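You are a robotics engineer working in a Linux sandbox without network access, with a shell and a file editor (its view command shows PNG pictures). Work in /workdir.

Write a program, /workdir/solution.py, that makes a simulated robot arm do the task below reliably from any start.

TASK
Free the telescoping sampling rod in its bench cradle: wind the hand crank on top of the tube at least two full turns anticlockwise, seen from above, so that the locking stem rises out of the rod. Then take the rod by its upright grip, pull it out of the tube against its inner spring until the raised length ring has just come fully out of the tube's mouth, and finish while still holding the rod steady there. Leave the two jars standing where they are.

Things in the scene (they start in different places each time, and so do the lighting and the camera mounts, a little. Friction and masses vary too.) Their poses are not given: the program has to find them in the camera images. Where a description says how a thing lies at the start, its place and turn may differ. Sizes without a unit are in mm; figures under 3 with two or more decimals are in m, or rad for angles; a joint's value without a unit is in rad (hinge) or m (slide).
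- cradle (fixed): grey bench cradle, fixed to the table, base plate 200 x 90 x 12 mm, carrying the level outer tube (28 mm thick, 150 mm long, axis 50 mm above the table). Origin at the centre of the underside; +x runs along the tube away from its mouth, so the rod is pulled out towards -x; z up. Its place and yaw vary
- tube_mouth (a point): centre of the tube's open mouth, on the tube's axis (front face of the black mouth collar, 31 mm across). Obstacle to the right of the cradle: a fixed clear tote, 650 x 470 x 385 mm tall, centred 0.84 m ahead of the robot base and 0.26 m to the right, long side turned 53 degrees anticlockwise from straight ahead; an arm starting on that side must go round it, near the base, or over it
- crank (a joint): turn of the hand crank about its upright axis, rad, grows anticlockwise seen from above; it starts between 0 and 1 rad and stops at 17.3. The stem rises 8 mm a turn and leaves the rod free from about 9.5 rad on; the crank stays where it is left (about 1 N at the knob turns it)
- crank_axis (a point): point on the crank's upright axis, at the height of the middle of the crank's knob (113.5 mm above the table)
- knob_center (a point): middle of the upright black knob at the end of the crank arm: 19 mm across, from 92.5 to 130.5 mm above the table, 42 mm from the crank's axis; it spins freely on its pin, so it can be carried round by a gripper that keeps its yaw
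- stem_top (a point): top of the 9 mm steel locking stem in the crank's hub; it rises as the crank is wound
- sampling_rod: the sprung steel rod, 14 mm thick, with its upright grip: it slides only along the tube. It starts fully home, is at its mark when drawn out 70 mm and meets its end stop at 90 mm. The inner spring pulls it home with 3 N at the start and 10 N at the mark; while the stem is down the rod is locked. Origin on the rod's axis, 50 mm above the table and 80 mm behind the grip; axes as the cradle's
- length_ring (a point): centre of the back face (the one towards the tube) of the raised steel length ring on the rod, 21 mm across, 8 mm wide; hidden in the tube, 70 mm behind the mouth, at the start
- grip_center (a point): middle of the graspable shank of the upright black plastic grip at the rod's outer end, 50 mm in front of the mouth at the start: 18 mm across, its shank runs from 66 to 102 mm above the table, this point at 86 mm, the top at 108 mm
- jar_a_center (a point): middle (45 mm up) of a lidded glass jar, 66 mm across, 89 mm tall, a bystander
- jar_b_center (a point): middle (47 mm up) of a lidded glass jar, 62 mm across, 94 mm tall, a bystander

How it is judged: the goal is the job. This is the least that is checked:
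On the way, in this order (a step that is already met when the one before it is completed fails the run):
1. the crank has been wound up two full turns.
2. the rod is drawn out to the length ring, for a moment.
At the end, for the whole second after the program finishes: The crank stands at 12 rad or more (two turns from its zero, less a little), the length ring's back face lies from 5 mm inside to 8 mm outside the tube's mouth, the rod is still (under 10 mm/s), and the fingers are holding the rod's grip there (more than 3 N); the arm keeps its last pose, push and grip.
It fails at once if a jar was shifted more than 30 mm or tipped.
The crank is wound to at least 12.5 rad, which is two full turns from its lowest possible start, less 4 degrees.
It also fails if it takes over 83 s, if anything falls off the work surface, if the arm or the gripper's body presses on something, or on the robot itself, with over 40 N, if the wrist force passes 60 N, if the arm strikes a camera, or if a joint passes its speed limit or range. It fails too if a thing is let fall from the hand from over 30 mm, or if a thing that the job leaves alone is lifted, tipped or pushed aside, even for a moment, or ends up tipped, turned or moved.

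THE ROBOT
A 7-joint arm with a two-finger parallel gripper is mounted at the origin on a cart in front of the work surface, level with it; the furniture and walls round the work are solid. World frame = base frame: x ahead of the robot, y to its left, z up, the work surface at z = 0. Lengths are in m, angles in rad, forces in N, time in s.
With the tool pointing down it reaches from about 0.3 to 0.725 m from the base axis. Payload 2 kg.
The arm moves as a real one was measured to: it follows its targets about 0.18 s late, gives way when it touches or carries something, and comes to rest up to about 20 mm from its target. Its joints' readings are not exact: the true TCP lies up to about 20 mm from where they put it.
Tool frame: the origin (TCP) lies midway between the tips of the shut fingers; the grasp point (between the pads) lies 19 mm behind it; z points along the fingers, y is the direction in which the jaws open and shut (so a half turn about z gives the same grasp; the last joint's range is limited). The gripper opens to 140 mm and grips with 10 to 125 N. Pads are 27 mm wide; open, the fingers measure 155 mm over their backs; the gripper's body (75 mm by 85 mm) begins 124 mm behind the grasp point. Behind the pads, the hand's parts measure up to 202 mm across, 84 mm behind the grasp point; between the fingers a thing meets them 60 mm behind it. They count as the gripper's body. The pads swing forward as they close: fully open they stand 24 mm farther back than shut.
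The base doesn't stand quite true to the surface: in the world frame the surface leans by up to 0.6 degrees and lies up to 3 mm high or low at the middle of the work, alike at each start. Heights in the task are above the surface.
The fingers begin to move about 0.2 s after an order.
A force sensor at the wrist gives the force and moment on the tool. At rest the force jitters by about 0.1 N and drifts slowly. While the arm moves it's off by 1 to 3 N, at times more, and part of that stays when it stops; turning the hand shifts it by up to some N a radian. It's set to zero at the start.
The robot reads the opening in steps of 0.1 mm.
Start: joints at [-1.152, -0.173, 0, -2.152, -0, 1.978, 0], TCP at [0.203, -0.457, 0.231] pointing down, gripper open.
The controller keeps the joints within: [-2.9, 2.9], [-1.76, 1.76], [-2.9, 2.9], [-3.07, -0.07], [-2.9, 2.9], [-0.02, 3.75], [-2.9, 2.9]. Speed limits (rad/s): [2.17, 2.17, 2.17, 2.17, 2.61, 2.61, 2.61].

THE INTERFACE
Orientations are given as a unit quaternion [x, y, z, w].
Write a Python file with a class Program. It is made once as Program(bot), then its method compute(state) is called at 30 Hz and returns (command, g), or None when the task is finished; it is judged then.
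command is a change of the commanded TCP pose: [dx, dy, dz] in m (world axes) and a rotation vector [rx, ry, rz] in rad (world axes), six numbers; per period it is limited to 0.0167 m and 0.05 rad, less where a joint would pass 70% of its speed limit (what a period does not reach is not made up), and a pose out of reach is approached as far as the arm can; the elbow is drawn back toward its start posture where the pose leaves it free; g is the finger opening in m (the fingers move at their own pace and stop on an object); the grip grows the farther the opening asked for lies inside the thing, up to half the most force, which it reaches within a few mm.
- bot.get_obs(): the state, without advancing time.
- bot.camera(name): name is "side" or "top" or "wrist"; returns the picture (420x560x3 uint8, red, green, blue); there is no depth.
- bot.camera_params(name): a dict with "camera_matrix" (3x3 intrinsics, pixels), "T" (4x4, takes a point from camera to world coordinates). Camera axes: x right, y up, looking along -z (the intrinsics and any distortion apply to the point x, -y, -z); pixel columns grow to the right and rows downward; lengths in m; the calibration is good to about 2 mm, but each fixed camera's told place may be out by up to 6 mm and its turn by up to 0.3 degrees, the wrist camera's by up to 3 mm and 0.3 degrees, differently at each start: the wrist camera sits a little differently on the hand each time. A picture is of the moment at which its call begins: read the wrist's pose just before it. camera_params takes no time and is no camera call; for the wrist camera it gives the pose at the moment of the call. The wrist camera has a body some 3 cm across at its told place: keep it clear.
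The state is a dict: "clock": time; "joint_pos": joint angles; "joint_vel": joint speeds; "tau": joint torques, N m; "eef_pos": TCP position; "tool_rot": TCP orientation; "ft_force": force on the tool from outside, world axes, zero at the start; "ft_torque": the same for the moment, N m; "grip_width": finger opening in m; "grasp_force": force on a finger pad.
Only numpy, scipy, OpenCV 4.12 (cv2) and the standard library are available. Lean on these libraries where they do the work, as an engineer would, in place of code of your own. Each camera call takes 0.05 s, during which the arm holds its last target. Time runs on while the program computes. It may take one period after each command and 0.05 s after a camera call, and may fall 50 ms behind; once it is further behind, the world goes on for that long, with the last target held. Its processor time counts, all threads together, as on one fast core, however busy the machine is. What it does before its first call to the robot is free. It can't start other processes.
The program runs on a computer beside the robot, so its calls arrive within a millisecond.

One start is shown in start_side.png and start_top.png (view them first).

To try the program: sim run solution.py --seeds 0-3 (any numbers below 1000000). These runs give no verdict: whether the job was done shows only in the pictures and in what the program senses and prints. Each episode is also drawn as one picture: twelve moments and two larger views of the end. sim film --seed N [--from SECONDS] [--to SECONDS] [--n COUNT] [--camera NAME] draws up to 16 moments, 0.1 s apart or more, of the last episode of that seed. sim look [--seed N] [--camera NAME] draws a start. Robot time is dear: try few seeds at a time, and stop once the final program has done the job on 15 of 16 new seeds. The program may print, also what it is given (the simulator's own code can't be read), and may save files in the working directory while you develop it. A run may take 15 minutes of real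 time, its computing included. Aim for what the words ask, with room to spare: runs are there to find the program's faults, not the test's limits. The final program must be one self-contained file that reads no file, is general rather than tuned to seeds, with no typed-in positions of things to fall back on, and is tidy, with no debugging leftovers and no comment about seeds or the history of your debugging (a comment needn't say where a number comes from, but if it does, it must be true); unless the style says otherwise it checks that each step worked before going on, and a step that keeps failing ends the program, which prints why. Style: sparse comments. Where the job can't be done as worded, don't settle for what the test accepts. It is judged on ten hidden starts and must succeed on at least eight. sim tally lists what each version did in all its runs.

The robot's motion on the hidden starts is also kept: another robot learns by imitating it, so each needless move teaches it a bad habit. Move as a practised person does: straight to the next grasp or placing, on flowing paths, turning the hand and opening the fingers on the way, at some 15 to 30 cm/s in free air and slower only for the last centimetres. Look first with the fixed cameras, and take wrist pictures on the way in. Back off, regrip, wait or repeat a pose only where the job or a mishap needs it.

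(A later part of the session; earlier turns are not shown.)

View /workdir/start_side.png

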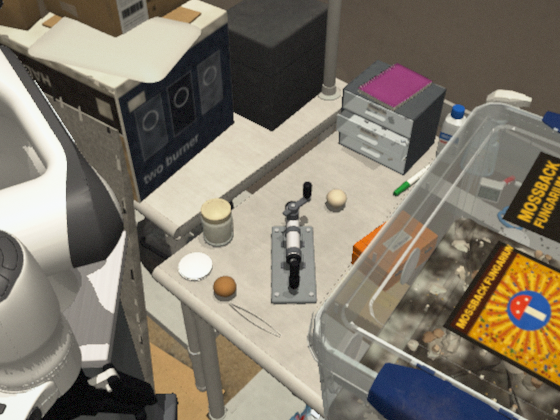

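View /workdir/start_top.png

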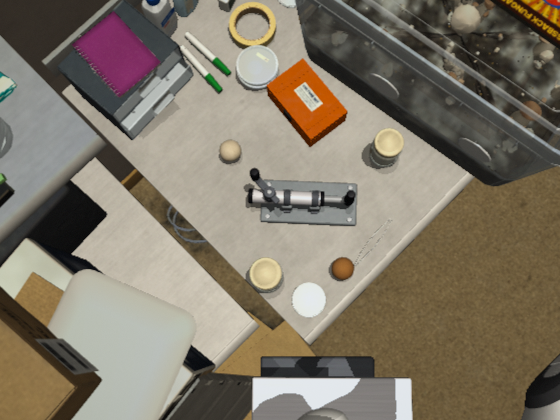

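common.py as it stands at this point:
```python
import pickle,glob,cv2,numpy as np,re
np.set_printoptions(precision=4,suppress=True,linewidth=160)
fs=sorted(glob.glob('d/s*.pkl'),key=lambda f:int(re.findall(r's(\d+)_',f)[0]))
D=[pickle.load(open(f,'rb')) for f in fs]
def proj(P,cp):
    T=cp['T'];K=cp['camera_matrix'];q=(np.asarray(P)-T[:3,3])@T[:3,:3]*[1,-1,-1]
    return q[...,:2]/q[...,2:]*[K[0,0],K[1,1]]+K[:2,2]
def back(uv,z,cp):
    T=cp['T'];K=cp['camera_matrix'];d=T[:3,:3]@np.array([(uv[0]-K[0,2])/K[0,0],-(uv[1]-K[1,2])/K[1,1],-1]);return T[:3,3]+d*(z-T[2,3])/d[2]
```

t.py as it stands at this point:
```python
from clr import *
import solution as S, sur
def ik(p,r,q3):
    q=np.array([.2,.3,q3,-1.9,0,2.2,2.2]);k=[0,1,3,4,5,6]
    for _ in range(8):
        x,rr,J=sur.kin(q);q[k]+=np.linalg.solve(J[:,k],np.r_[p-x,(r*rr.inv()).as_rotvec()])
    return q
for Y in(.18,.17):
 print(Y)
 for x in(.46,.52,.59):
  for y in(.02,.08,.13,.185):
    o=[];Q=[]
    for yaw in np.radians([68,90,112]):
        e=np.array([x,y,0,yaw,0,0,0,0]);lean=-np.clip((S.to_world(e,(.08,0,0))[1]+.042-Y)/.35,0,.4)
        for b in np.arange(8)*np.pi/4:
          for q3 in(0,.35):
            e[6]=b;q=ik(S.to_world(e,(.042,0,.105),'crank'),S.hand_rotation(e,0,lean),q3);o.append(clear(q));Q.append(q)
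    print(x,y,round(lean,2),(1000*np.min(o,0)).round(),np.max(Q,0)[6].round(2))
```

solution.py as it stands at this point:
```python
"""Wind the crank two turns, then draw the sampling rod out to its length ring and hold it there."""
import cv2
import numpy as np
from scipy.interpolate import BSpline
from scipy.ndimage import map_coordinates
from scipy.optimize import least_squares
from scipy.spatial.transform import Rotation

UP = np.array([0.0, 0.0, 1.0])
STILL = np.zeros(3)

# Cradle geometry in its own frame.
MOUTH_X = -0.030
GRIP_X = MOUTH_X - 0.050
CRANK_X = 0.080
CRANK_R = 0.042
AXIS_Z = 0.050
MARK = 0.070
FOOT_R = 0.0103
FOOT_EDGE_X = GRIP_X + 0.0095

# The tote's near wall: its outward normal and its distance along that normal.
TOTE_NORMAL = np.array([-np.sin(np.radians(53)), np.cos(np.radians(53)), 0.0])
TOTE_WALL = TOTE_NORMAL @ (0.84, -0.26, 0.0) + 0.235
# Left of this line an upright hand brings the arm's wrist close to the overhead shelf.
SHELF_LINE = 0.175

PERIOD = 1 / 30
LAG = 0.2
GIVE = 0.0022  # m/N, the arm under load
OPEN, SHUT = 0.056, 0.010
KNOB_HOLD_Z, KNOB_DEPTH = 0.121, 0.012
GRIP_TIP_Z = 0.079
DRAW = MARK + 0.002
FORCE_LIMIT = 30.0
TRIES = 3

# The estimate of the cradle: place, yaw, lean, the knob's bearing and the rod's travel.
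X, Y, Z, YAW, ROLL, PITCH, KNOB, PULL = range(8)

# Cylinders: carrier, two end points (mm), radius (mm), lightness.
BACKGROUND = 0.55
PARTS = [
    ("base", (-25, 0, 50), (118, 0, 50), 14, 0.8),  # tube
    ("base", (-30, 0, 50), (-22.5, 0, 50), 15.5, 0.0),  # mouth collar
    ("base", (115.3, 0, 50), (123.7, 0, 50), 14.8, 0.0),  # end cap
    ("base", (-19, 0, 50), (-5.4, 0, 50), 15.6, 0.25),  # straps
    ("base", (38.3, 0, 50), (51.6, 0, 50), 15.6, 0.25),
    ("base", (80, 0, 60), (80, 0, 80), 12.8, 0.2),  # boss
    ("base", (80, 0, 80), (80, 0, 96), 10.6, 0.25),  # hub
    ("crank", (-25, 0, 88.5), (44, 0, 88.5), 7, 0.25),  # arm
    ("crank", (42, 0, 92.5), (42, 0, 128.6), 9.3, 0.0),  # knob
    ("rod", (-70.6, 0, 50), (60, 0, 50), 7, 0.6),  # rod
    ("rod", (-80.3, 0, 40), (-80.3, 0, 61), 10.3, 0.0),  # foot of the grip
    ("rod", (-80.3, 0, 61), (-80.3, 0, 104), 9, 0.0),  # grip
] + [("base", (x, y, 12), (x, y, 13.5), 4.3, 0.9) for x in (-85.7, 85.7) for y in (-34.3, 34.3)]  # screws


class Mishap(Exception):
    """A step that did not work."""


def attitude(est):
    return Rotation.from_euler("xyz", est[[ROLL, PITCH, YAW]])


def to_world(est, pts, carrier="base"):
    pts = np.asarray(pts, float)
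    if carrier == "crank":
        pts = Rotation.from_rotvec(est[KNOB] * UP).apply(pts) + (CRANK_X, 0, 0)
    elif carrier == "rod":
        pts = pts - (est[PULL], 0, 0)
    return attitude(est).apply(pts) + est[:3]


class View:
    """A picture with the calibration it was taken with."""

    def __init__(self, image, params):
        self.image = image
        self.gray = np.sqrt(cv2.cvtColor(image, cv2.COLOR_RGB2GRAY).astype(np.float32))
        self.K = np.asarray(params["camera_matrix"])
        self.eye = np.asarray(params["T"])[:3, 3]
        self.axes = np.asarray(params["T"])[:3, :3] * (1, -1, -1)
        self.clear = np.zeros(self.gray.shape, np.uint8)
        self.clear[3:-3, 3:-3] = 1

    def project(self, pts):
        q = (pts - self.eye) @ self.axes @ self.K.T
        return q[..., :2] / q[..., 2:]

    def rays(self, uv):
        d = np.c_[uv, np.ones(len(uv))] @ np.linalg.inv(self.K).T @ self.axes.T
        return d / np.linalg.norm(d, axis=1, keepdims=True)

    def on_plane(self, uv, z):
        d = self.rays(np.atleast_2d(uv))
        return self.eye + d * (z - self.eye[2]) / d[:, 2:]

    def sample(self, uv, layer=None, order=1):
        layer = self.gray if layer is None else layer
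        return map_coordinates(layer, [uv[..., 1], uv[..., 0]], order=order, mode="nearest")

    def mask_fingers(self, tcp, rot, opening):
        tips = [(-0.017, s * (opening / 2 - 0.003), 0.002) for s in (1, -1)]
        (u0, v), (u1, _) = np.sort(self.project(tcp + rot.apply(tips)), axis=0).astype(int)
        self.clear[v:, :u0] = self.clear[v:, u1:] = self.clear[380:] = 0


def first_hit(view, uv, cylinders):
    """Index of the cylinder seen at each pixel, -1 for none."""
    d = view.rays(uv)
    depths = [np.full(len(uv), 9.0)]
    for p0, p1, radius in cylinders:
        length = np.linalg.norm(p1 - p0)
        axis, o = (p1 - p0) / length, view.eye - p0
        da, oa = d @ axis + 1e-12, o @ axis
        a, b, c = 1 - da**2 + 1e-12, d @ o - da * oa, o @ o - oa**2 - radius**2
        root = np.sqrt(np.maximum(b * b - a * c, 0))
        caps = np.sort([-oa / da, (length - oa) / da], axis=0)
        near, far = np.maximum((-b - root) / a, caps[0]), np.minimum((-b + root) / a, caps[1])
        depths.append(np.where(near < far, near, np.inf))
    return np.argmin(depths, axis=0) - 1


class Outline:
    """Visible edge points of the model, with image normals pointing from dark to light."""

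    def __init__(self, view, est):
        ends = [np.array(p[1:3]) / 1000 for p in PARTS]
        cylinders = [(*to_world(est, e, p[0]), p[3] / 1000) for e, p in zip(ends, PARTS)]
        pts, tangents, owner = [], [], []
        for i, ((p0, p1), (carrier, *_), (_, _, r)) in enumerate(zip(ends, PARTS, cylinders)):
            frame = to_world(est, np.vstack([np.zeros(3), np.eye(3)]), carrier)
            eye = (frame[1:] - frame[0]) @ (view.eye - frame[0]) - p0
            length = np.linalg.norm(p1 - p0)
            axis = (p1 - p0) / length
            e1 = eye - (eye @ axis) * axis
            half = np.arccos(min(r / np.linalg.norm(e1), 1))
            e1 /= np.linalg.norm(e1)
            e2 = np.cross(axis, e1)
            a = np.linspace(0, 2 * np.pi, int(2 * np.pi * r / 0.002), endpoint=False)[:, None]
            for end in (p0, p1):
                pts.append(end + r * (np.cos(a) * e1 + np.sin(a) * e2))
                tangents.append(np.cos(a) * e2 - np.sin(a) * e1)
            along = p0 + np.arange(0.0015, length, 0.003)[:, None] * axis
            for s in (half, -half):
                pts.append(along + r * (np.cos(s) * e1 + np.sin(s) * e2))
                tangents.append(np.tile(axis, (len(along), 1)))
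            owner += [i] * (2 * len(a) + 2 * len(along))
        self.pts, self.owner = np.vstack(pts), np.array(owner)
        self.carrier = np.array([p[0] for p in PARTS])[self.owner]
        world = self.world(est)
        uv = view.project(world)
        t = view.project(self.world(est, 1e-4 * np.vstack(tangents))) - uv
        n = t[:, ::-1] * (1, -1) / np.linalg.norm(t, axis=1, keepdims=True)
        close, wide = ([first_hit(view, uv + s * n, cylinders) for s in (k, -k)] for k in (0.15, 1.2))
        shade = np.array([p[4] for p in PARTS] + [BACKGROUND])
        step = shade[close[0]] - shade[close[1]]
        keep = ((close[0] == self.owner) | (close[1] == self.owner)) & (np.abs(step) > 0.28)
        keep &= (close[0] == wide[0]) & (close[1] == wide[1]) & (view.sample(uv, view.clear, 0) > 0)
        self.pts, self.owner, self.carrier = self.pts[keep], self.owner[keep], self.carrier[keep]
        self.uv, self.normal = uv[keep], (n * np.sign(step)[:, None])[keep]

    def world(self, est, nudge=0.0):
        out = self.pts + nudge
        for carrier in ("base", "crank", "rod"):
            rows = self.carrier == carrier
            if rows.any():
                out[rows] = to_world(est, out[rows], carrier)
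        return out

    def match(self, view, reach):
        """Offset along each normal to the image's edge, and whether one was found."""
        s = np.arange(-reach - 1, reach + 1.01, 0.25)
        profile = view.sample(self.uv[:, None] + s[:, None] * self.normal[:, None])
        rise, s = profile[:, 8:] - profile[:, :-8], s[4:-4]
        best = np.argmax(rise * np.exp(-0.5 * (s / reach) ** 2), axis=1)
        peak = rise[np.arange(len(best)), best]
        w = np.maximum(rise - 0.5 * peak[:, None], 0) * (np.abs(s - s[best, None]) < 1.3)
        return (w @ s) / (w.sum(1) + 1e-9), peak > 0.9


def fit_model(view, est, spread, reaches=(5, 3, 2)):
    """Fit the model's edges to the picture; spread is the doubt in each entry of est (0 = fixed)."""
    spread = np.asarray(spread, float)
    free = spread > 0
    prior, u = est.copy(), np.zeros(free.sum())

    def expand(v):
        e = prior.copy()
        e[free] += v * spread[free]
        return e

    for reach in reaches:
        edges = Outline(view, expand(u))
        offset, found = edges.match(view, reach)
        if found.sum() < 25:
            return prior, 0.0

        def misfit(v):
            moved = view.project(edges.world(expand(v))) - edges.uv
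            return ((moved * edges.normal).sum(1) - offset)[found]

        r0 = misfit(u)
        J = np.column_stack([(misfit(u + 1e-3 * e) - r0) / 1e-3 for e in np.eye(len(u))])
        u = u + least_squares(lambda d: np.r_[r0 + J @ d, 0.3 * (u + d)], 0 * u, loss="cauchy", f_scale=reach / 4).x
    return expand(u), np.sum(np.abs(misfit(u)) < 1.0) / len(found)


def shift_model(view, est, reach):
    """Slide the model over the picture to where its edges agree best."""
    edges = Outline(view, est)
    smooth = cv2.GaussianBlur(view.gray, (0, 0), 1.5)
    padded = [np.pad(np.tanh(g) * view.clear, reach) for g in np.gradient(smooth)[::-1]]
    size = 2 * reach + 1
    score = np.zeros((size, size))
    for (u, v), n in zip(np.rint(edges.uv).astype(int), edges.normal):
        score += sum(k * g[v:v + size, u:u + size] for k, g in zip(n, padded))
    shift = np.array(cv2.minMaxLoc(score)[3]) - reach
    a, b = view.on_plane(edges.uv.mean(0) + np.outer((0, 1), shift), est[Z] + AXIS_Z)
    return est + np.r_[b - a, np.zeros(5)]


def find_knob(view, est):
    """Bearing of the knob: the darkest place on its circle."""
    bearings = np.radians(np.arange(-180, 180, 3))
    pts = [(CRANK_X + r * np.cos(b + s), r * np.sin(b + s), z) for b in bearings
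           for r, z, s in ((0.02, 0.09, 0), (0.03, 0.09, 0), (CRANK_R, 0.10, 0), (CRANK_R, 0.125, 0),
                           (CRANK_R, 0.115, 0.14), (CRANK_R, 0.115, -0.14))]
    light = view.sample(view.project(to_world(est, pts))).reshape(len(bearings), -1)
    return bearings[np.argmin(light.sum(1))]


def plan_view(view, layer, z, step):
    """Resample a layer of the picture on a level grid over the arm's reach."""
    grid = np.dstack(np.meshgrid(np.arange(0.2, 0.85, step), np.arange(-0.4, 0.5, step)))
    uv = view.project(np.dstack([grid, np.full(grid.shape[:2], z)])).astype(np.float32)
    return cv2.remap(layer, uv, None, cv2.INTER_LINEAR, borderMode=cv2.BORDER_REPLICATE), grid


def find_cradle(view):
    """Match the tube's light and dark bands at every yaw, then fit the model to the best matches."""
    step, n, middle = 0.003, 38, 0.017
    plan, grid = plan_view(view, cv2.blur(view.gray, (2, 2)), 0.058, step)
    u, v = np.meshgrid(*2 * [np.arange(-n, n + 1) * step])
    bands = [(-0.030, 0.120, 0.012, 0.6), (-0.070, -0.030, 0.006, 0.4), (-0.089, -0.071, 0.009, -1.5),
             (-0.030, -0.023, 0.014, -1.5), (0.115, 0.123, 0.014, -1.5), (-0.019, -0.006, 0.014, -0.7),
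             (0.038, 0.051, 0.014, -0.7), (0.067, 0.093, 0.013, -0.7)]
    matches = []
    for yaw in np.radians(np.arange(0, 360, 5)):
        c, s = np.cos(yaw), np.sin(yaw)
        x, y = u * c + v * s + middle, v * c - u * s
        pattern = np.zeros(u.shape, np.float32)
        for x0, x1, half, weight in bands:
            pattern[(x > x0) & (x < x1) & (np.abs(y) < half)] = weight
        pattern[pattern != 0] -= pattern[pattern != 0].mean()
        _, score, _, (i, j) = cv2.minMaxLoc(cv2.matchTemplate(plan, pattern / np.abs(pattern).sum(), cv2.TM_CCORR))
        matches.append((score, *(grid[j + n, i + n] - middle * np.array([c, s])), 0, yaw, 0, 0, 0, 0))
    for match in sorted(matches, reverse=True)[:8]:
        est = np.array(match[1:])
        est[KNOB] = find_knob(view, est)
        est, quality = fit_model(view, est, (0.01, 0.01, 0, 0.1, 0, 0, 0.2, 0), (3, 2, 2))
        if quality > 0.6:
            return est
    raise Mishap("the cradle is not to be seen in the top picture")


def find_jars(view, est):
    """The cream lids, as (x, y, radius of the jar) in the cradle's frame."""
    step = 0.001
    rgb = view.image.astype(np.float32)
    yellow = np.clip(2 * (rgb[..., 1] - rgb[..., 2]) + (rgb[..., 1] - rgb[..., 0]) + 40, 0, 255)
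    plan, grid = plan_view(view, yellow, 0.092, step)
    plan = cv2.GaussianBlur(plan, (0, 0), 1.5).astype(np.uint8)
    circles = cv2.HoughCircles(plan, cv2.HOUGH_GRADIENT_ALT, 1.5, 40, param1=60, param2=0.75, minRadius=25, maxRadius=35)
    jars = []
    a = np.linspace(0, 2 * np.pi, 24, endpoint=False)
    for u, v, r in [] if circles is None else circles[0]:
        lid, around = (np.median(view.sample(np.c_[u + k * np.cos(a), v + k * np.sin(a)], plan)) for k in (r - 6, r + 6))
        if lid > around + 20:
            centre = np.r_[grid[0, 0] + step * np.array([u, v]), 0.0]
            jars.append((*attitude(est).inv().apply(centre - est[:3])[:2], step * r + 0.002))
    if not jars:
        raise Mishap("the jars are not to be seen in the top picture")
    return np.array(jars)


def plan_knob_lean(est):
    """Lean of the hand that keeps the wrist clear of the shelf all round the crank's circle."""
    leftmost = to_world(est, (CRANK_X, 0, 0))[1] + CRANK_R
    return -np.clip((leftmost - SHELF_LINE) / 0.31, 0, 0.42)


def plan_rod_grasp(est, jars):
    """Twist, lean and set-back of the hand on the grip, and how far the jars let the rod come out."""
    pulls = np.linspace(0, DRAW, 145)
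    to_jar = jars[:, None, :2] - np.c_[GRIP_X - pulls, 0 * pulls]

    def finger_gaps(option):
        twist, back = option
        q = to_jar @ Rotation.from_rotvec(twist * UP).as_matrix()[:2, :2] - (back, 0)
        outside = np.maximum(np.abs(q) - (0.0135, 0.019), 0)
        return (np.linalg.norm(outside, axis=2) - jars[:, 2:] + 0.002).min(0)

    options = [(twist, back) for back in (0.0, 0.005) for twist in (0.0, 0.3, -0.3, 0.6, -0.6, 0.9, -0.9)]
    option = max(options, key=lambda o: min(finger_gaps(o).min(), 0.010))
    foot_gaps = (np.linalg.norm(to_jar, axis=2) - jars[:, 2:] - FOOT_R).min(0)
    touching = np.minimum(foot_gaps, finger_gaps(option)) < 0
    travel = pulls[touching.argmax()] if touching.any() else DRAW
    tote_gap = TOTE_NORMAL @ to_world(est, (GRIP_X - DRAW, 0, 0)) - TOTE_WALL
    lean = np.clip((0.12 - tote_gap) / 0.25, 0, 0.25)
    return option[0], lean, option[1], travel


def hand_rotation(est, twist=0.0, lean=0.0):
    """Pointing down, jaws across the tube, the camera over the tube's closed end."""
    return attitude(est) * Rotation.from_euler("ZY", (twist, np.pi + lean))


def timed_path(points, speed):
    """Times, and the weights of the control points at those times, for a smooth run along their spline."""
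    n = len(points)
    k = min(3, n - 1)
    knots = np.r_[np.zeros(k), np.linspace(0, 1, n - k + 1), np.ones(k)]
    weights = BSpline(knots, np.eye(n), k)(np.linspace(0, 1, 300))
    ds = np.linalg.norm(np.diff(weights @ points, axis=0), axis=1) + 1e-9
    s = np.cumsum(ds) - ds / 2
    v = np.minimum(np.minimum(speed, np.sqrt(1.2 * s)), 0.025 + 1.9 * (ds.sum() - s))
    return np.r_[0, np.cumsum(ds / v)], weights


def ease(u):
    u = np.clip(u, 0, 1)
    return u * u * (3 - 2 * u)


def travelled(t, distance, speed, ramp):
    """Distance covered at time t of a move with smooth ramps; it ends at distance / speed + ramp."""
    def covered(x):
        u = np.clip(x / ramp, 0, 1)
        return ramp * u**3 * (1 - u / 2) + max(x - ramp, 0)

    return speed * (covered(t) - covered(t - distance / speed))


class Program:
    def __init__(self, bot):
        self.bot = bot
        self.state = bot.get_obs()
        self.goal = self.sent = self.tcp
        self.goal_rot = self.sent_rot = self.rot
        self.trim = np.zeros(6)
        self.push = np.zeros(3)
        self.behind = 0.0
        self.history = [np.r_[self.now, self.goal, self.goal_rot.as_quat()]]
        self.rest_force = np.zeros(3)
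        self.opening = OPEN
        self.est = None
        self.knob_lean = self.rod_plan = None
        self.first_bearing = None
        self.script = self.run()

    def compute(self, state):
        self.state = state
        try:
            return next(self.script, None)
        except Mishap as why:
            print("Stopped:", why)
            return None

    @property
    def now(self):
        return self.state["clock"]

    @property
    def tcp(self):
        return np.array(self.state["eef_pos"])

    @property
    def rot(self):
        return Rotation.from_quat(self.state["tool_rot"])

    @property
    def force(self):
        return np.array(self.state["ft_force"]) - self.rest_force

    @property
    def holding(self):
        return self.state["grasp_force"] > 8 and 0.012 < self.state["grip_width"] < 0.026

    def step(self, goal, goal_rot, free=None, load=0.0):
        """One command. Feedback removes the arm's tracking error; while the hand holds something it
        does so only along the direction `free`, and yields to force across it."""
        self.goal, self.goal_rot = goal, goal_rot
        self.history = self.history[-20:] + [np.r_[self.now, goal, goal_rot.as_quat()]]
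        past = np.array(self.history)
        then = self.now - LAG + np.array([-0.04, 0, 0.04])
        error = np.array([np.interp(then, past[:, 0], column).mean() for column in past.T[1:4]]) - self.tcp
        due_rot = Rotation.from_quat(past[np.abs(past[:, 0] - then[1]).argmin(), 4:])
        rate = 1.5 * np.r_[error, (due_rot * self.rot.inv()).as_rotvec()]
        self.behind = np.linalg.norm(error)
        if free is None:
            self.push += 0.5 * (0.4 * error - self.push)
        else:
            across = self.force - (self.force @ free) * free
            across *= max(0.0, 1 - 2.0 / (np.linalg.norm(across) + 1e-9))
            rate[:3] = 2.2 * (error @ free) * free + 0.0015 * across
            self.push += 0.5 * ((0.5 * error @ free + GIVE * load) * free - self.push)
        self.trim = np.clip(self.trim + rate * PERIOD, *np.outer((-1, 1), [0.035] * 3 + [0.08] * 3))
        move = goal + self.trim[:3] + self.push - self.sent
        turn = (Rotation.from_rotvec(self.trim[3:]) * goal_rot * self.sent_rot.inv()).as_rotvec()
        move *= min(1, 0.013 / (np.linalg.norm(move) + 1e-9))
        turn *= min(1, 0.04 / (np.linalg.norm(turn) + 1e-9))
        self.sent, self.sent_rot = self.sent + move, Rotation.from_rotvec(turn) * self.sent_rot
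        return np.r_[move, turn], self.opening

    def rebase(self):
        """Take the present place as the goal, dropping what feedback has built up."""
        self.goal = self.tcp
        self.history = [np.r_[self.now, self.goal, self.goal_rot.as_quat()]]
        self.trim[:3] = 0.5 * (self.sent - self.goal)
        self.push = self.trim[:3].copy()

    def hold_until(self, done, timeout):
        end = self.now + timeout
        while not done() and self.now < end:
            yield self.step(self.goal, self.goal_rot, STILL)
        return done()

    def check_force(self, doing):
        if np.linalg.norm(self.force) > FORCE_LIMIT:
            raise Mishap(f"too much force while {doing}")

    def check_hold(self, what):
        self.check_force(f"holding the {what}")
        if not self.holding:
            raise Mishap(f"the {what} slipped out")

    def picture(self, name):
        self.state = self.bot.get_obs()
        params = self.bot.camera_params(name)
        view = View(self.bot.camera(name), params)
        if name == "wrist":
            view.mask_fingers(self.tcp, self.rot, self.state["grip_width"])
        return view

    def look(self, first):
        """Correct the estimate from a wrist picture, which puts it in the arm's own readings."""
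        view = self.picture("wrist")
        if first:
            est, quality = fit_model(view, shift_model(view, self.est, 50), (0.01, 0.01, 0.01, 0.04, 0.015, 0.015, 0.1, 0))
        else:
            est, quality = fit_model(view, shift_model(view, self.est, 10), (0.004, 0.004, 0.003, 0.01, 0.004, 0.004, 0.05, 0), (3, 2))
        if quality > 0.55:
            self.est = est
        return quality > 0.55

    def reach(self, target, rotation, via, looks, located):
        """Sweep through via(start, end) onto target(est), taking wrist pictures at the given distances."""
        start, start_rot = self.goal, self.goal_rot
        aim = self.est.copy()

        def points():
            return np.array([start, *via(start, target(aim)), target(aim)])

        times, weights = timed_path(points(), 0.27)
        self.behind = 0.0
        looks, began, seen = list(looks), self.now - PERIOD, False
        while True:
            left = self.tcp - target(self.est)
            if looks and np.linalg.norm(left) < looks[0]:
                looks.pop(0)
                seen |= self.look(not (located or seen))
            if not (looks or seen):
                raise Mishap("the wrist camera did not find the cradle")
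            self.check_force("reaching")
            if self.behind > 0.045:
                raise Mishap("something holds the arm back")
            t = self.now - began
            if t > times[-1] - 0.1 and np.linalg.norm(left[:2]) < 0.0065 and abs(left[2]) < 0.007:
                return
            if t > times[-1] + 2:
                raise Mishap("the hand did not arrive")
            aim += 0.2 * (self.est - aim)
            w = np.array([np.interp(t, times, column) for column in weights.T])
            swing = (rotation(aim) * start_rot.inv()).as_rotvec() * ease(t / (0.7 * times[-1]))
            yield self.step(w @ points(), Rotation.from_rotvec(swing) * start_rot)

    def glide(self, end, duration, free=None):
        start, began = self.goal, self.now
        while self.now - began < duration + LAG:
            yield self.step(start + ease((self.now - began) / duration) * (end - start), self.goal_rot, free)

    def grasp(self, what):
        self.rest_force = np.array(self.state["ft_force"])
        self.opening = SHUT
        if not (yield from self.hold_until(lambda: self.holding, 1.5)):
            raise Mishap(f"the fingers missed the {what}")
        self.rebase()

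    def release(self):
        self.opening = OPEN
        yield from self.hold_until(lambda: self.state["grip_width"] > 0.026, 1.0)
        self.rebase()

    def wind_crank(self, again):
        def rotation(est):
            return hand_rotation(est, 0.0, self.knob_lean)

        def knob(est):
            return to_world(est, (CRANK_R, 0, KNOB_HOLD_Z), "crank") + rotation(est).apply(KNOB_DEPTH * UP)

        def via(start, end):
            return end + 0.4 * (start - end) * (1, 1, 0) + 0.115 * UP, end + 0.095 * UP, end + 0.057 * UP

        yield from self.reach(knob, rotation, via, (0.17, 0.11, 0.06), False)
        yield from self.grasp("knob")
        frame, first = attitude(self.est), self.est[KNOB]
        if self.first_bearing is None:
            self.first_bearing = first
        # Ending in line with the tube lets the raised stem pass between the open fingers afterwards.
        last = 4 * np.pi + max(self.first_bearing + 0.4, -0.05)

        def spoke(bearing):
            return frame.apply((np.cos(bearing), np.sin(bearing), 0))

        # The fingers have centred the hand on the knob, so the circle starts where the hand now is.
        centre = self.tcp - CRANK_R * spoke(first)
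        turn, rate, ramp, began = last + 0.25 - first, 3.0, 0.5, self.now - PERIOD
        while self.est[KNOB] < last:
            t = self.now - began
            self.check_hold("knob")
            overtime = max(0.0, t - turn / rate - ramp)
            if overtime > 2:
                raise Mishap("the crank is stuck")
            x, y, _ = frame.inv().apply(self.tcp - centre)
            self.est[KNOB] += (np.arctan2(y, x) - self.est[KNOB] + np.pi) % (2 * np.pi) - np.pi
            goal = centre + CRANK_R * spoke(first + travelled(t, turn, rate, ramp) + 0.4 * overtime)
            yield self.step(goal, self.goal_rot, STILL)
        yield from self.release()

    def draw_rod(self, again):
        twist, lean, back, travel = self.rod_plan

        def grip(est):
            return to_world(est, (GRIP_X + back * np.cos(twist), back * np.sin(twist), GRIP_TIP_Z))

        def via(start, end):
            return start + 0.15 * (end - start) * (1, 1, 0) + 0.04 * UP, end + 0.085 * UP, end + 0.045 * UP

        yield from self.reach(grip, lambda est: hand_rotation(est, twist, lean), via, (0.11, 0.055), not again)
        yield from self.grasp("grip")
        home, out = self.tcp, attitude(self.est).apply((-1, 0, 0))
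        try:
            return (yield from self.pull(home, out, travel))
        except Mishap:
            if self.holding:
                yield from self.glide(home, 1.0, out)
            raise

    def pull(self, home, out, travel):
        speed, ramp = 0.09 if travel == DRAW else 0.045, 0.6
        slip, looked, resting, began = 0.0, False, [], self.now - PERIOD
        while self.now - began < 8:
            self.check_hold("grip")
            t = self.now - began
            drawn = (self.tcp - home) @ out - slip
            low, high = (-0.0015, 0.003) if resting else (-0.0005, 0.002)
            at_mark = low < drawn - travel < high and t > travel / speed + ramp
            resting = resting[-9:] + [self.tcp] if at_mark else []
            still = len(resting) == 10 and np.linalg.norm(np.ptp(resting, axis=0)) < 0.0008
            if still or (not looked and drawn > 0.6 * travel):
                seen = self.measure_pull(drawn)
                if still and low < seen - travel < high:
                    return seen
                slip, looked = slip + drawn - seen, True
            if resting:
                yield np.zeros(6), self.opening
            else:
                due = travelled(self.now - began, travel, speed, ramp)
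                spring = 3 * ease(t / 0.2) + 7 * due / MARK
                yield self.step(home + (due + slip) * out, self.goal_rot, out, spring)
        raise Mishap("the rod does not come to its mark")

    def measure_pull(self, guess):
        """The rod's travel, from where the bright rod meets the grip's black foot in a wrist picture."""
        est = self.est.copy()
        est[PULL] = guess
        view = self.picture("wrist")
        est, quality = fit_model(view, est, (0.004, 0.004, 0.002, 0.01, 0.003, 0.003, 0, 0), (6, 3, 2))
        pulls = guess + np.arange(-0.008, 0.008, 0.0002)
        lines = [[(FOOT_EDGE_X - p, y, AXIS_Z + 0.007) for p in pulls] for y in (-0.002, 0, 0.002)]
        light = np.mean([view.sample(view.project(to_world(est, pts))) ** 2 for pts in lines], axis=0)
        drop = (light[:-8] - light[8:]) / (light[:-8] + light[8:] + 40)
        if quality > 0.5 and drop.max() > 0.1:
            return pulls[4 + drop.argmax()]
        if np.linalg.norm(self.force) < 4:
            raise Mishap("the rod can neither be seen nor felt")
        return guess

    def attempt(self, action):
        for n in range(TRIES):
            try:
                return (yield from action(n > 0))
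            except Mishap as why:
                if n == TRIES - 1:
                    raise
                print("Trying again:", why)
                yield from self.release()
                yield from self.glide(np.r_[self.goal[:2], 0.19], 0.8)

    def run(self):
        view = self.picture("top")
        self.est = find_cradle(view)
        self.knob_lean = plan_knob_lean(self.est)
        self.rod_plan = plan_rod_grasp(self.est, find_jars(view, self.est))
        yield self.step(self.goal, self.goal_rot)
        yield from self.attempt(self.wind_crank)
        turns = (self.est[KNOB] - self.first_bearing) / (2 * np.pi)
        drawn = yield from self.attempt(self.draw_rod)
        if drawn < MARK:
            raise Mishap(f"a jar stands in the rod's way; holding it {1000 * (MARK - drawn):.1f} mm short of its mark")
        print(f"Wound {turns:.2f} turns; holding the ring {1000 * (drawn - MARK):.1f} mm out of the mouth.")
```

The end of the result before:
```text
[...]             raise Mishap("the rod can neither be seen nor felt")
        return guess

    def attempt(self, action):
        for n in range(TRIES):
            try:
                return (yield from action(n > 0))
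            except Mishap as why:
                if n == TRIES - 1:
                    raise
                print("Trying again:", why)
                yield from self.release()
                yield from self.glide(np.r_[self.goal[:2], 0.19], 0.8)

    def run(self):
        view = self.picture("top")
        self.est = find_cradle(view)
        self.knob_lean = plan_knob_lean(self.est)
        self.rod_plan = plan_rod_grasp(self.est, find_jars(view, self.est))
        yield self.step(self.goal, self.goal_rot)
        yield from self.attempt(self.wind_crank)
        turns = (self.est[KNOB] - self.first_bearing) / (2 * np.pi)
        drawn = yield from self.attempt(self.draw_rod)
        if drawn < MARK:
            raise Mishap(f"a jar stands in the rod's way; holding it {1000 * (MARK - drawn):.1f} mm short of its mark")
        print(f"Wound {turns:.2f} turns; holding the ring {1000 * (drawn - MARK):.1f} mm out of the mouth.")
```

```bash
cd /workdir; python3 - <<'E'
s=open('solution.py').read()
def rep(a,b):
    global s
    assert s.count(a)==1,a
    s=s.replace(a,b)
rep("self.clear[380:]","self.clear[325:]")
i=s.index("        if first:\n");j=s.index("        if quality > 0.55")
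s=s[:i]+'''        if first:
            search, spread, reaches = 50, (0.01, 0.01, 0.01, 0.04, 0.015, 0.015, 0.1, 0), (5, 3, 2)
        else:
            search, spread, reaches = 10, (0.004, 0.004, 0.003, 0.01, 0.004, 0.004, 0.05, 0), (3, 2)
        est, quality = fit_model(view, shift_model(view, self.est, search), spread, reaches)
'''+s[j:]
rep("def fit_model(view, est, spread, reaches=(5, 3, 2)):","def fit_model(view, est, spread, reaches):")
rep("        world = self.world(est)\n        uv = view.project(world)\n","        uv = view.project(self.world(est))\n")
rep("    n = len(points)\n    k = min(3, n - 1)\n","    n, k = len(points), 3\n")
rep("speed, ramp = 0.09 if travel == DRAW else 0.045, 0.6","speed, ramp = (0.09 if travel == DRAW else 0.045), 0.6")
open('solution.py','w').write(s)
E
cat > t.py <<'E'
from common import *
from solution import *
rng=np.random.default_rng(0);bad=0
for d in D:
    e0=find_cradle(View(*d['top']));o=[]
    for k in range(4):
        im=np.clip(d['top'][0]*rng.uniform(.6,1.2)*rng.uniform(.9,1.1,3)+rng.normal(0,2,(420,560,3)),0,255).astype(np.uint8);v=View(im,d['top'][1])
        try:e=find_cradle(v);o.append((round(float(abs(e-e0)[:2].max()*1e3),1),len(find_jars(v,e))))
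        except Mishap as m:o.append(str(m))
    print(o)
E
OMP_NUM_THREADS=1 python3 t.py; sim run solution.py --seeds 100-103
```

```text
[(0.0, 2), (0.0, 2), (0.0, 2), (0.0, 2)]
[(0.0, 3), (0.0, 2), (0.0, 2), (0.0, 2)]
[(0.0, 2), (0.0, 2), (0.0, 2), (0.0, 2)]
[(0.0, 1), (0.0, 2), (0.0, 2), 'the jars are not to be seen in the top picture']
[(0.0, 2), (0.0, 2), (0.0, 2), (0.0, 2)]
[(0.0, 2), (0.0, 2), (0.0, 2), (0.0, 2)]
[(0.0, 2), (0.0, 2), (0.0, 2), (0.0, 2)]
[(0.0, 2), (0.1, 2), (0.0, 2), (0.1, 2)]
[(0.0, 2), (0.0, 2), (0.0, 2), (0.0, 2)]
[(0.0, 2), (0.0, 2), (0.0, 2), (0.0, 2)]
[(0.0, 2), (0.0, 2), (0.0, 2), (0.0, 2)]
[(0.0, 2), (0.0, 2), (0.0, 2), (0.0, 2)]
seed 100: ran (15.72 s, 0.08 s of it while the program computed)
  peaks (forces smoothed over 0.04 s; joint_speed as a share of its limit): {'wrist_N': 12.1, 'joint_speed': 0.33}
  printed:
    Wound 2.09 turns; holding the ring 4.2 mm out of the mouth.
seed 101: ran (15.57 s, 0.07 s of it while the program computed)
  peaks (forces smoothed over 0.04 s; joint_speed as a share of its limit): {'wrist_N': 12.62, 'joint_speed': 0.27}
  printed:
    Wound 2.20 turns; holding the ring 2.1 mm out of the mouth.
seed 102: ran (15.37 s, 0.07 s of it while the program computed)
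  peaks (forces smoothed over 0.04 s; joint_speed as a share of its limit): {'wrist_N': 11.54, 'joint_speed': 0.28}
  printed:
    Wound 2.13 turns; holding the ring 3.7 mm out of the mouth.
seed 103: ran (15.3 s)
  peaks (forces smoothed over 0.04 s; joint_speed as a share of its limit): {'wrist_N': 13.36, 'joint_speed': 0.25}
  printed:
    Wound 2.11 turns; holding the ring 1.4 mm out of the mouth.
seed 100 drawn, picture: /workdir/pics/film_32_100.png
seed 101 drawn, picture: /workdir/pics/film_32_101.png
seed 102 drawn, picture: /workdir/pics/film_32_102.png
seed 103 drawn, picture: /workdir/pics/film_32_103.png
4 run
```

```bash
cd /workdir; python3 - <<'E'
s=open('solution.py').read()
a="    rgb = view.image.astype(np.float32)\n"
assert a in s
s=s.replace(a,"    rgb = (view.image * (180 / np.percentile(view.image, 75, axis=(0, 1)))).astype(np.float32)\n")
s=s.replace('''    circles = cv2.HoughCircles(plan, cv2.HOUGH_GRADIENT_ALT, 1.5, 40, param1=60, param2=0.75, minRadius=25, maxRadius=35)''','''    circles = cv2.HoughCircles(plan, cv2.HOUGH_GRADIENT_ALT, 1.5, 40, param1=60, param2=0.75,
                               minRadius=25, maxRadius=35)''')
s=s.replace('''        lid, around = (np.median(view.sample(np.c_[u + k * np.cos(a), v + k * np.sin(a)], plan)) for k in (r - 6, r + 6))''','''        lid, around = (np.median(view.sample((u, v) + k * ring, plan)) for k in (r - 6, r + 6))''')
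s=s.replace("    a = np.linspace(0, 2 * np.pi, 24, endpoint=False)\n","    a = np.linspace(0, 2 * np.pi, 24, endpoint=False)\n    ring = np.c_[np.cos(a), np.sin(a)]\n")
open('solution.py','w').write(s)
E
cat >> t.py <<'E'
for d in D:
    v=View(*d['top']);print(find_jars(v,find_cradle(v)).round(4).tolist())
E
OMP_NUM_THREADS=1 python3 t.py
```

```text
[(0.0, 2), (0.0, 2), (0.0, 2), (0.0, 2)]
[(0.0, 2), (0.0, 2), (0.0, 2), (0.0, 2)]
[(0.0, 2), (0.0, 2), (0.0, 2), (0.0, 2)]
[(0.0, 2), (0.0, 2), (0.0, 2), (0.1, 2)]
[(0.0, 2), (0.0, 2), (0.0, 2), (0.0, 2)]
[(0.0, 2), (0.0, 2), (0.0, 2), (0.0, 2)]
[(0.0, 2), (0.0, 2), (0.0, 2), (0.0, 2)]
[(0.0, 2), (0.1, 2), (0.0, 2), (0.1, 2)]
[(0.0, 2), (0.0, 2), (0.0, 2), (0.0, 2)]
[(0.0, 2), (0.0, 2), (0.0, 2), (0.0, 2)]
[(0.0, 2), (0.0, 2), (0.0, 1), (0.0, 2)]
[(0.0, 2), (0.0, 1), (0.0, 2), (0.0, 2)]
[[-0.0414, 0.2061, 0.0332], [-0.1742, -0.1102, 0.0316]]
[[0.1186, 0.1225, 0.0317], [-0.1726, -0.0584, 0.0331]]
[[-0.1518, -0.0871, 0.0334], [0.0527, 0.1481, 0.0314]]
[[0.1064, 0.1636, 0.0331], [-0.185, -0.0097, 0.0316]]
[[-0.0675, 0.1857, 0.0324], [-0.2567, -0.1163, 0.0308]]
[[-0.0212, 0.1241, 0.0326], [-0.1816, -0.1774, 0.0309]]
[[-0.2508, -0.0402, 0.0325], [-0.0306, 0.1387, 0.0301]]
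[[-0.1632, -0.146, 0.0331], [0.026, 0.1126, 0.0313]]
[[0.0014, 0.1935, 0.0325], [-0.2654, -0.0146, 0.0312]]
[[-0.2606, -0.0507, 0.032], [0.024, 0.1306, 0.0311]]
[[-0.0532, 0.1371, 0.0333], [-0.2687, -0.1579, 0.0314]]
[[-0.0226, 0.1263, 0.033], [-0.1834, -0.1432, 0.0313]]
```

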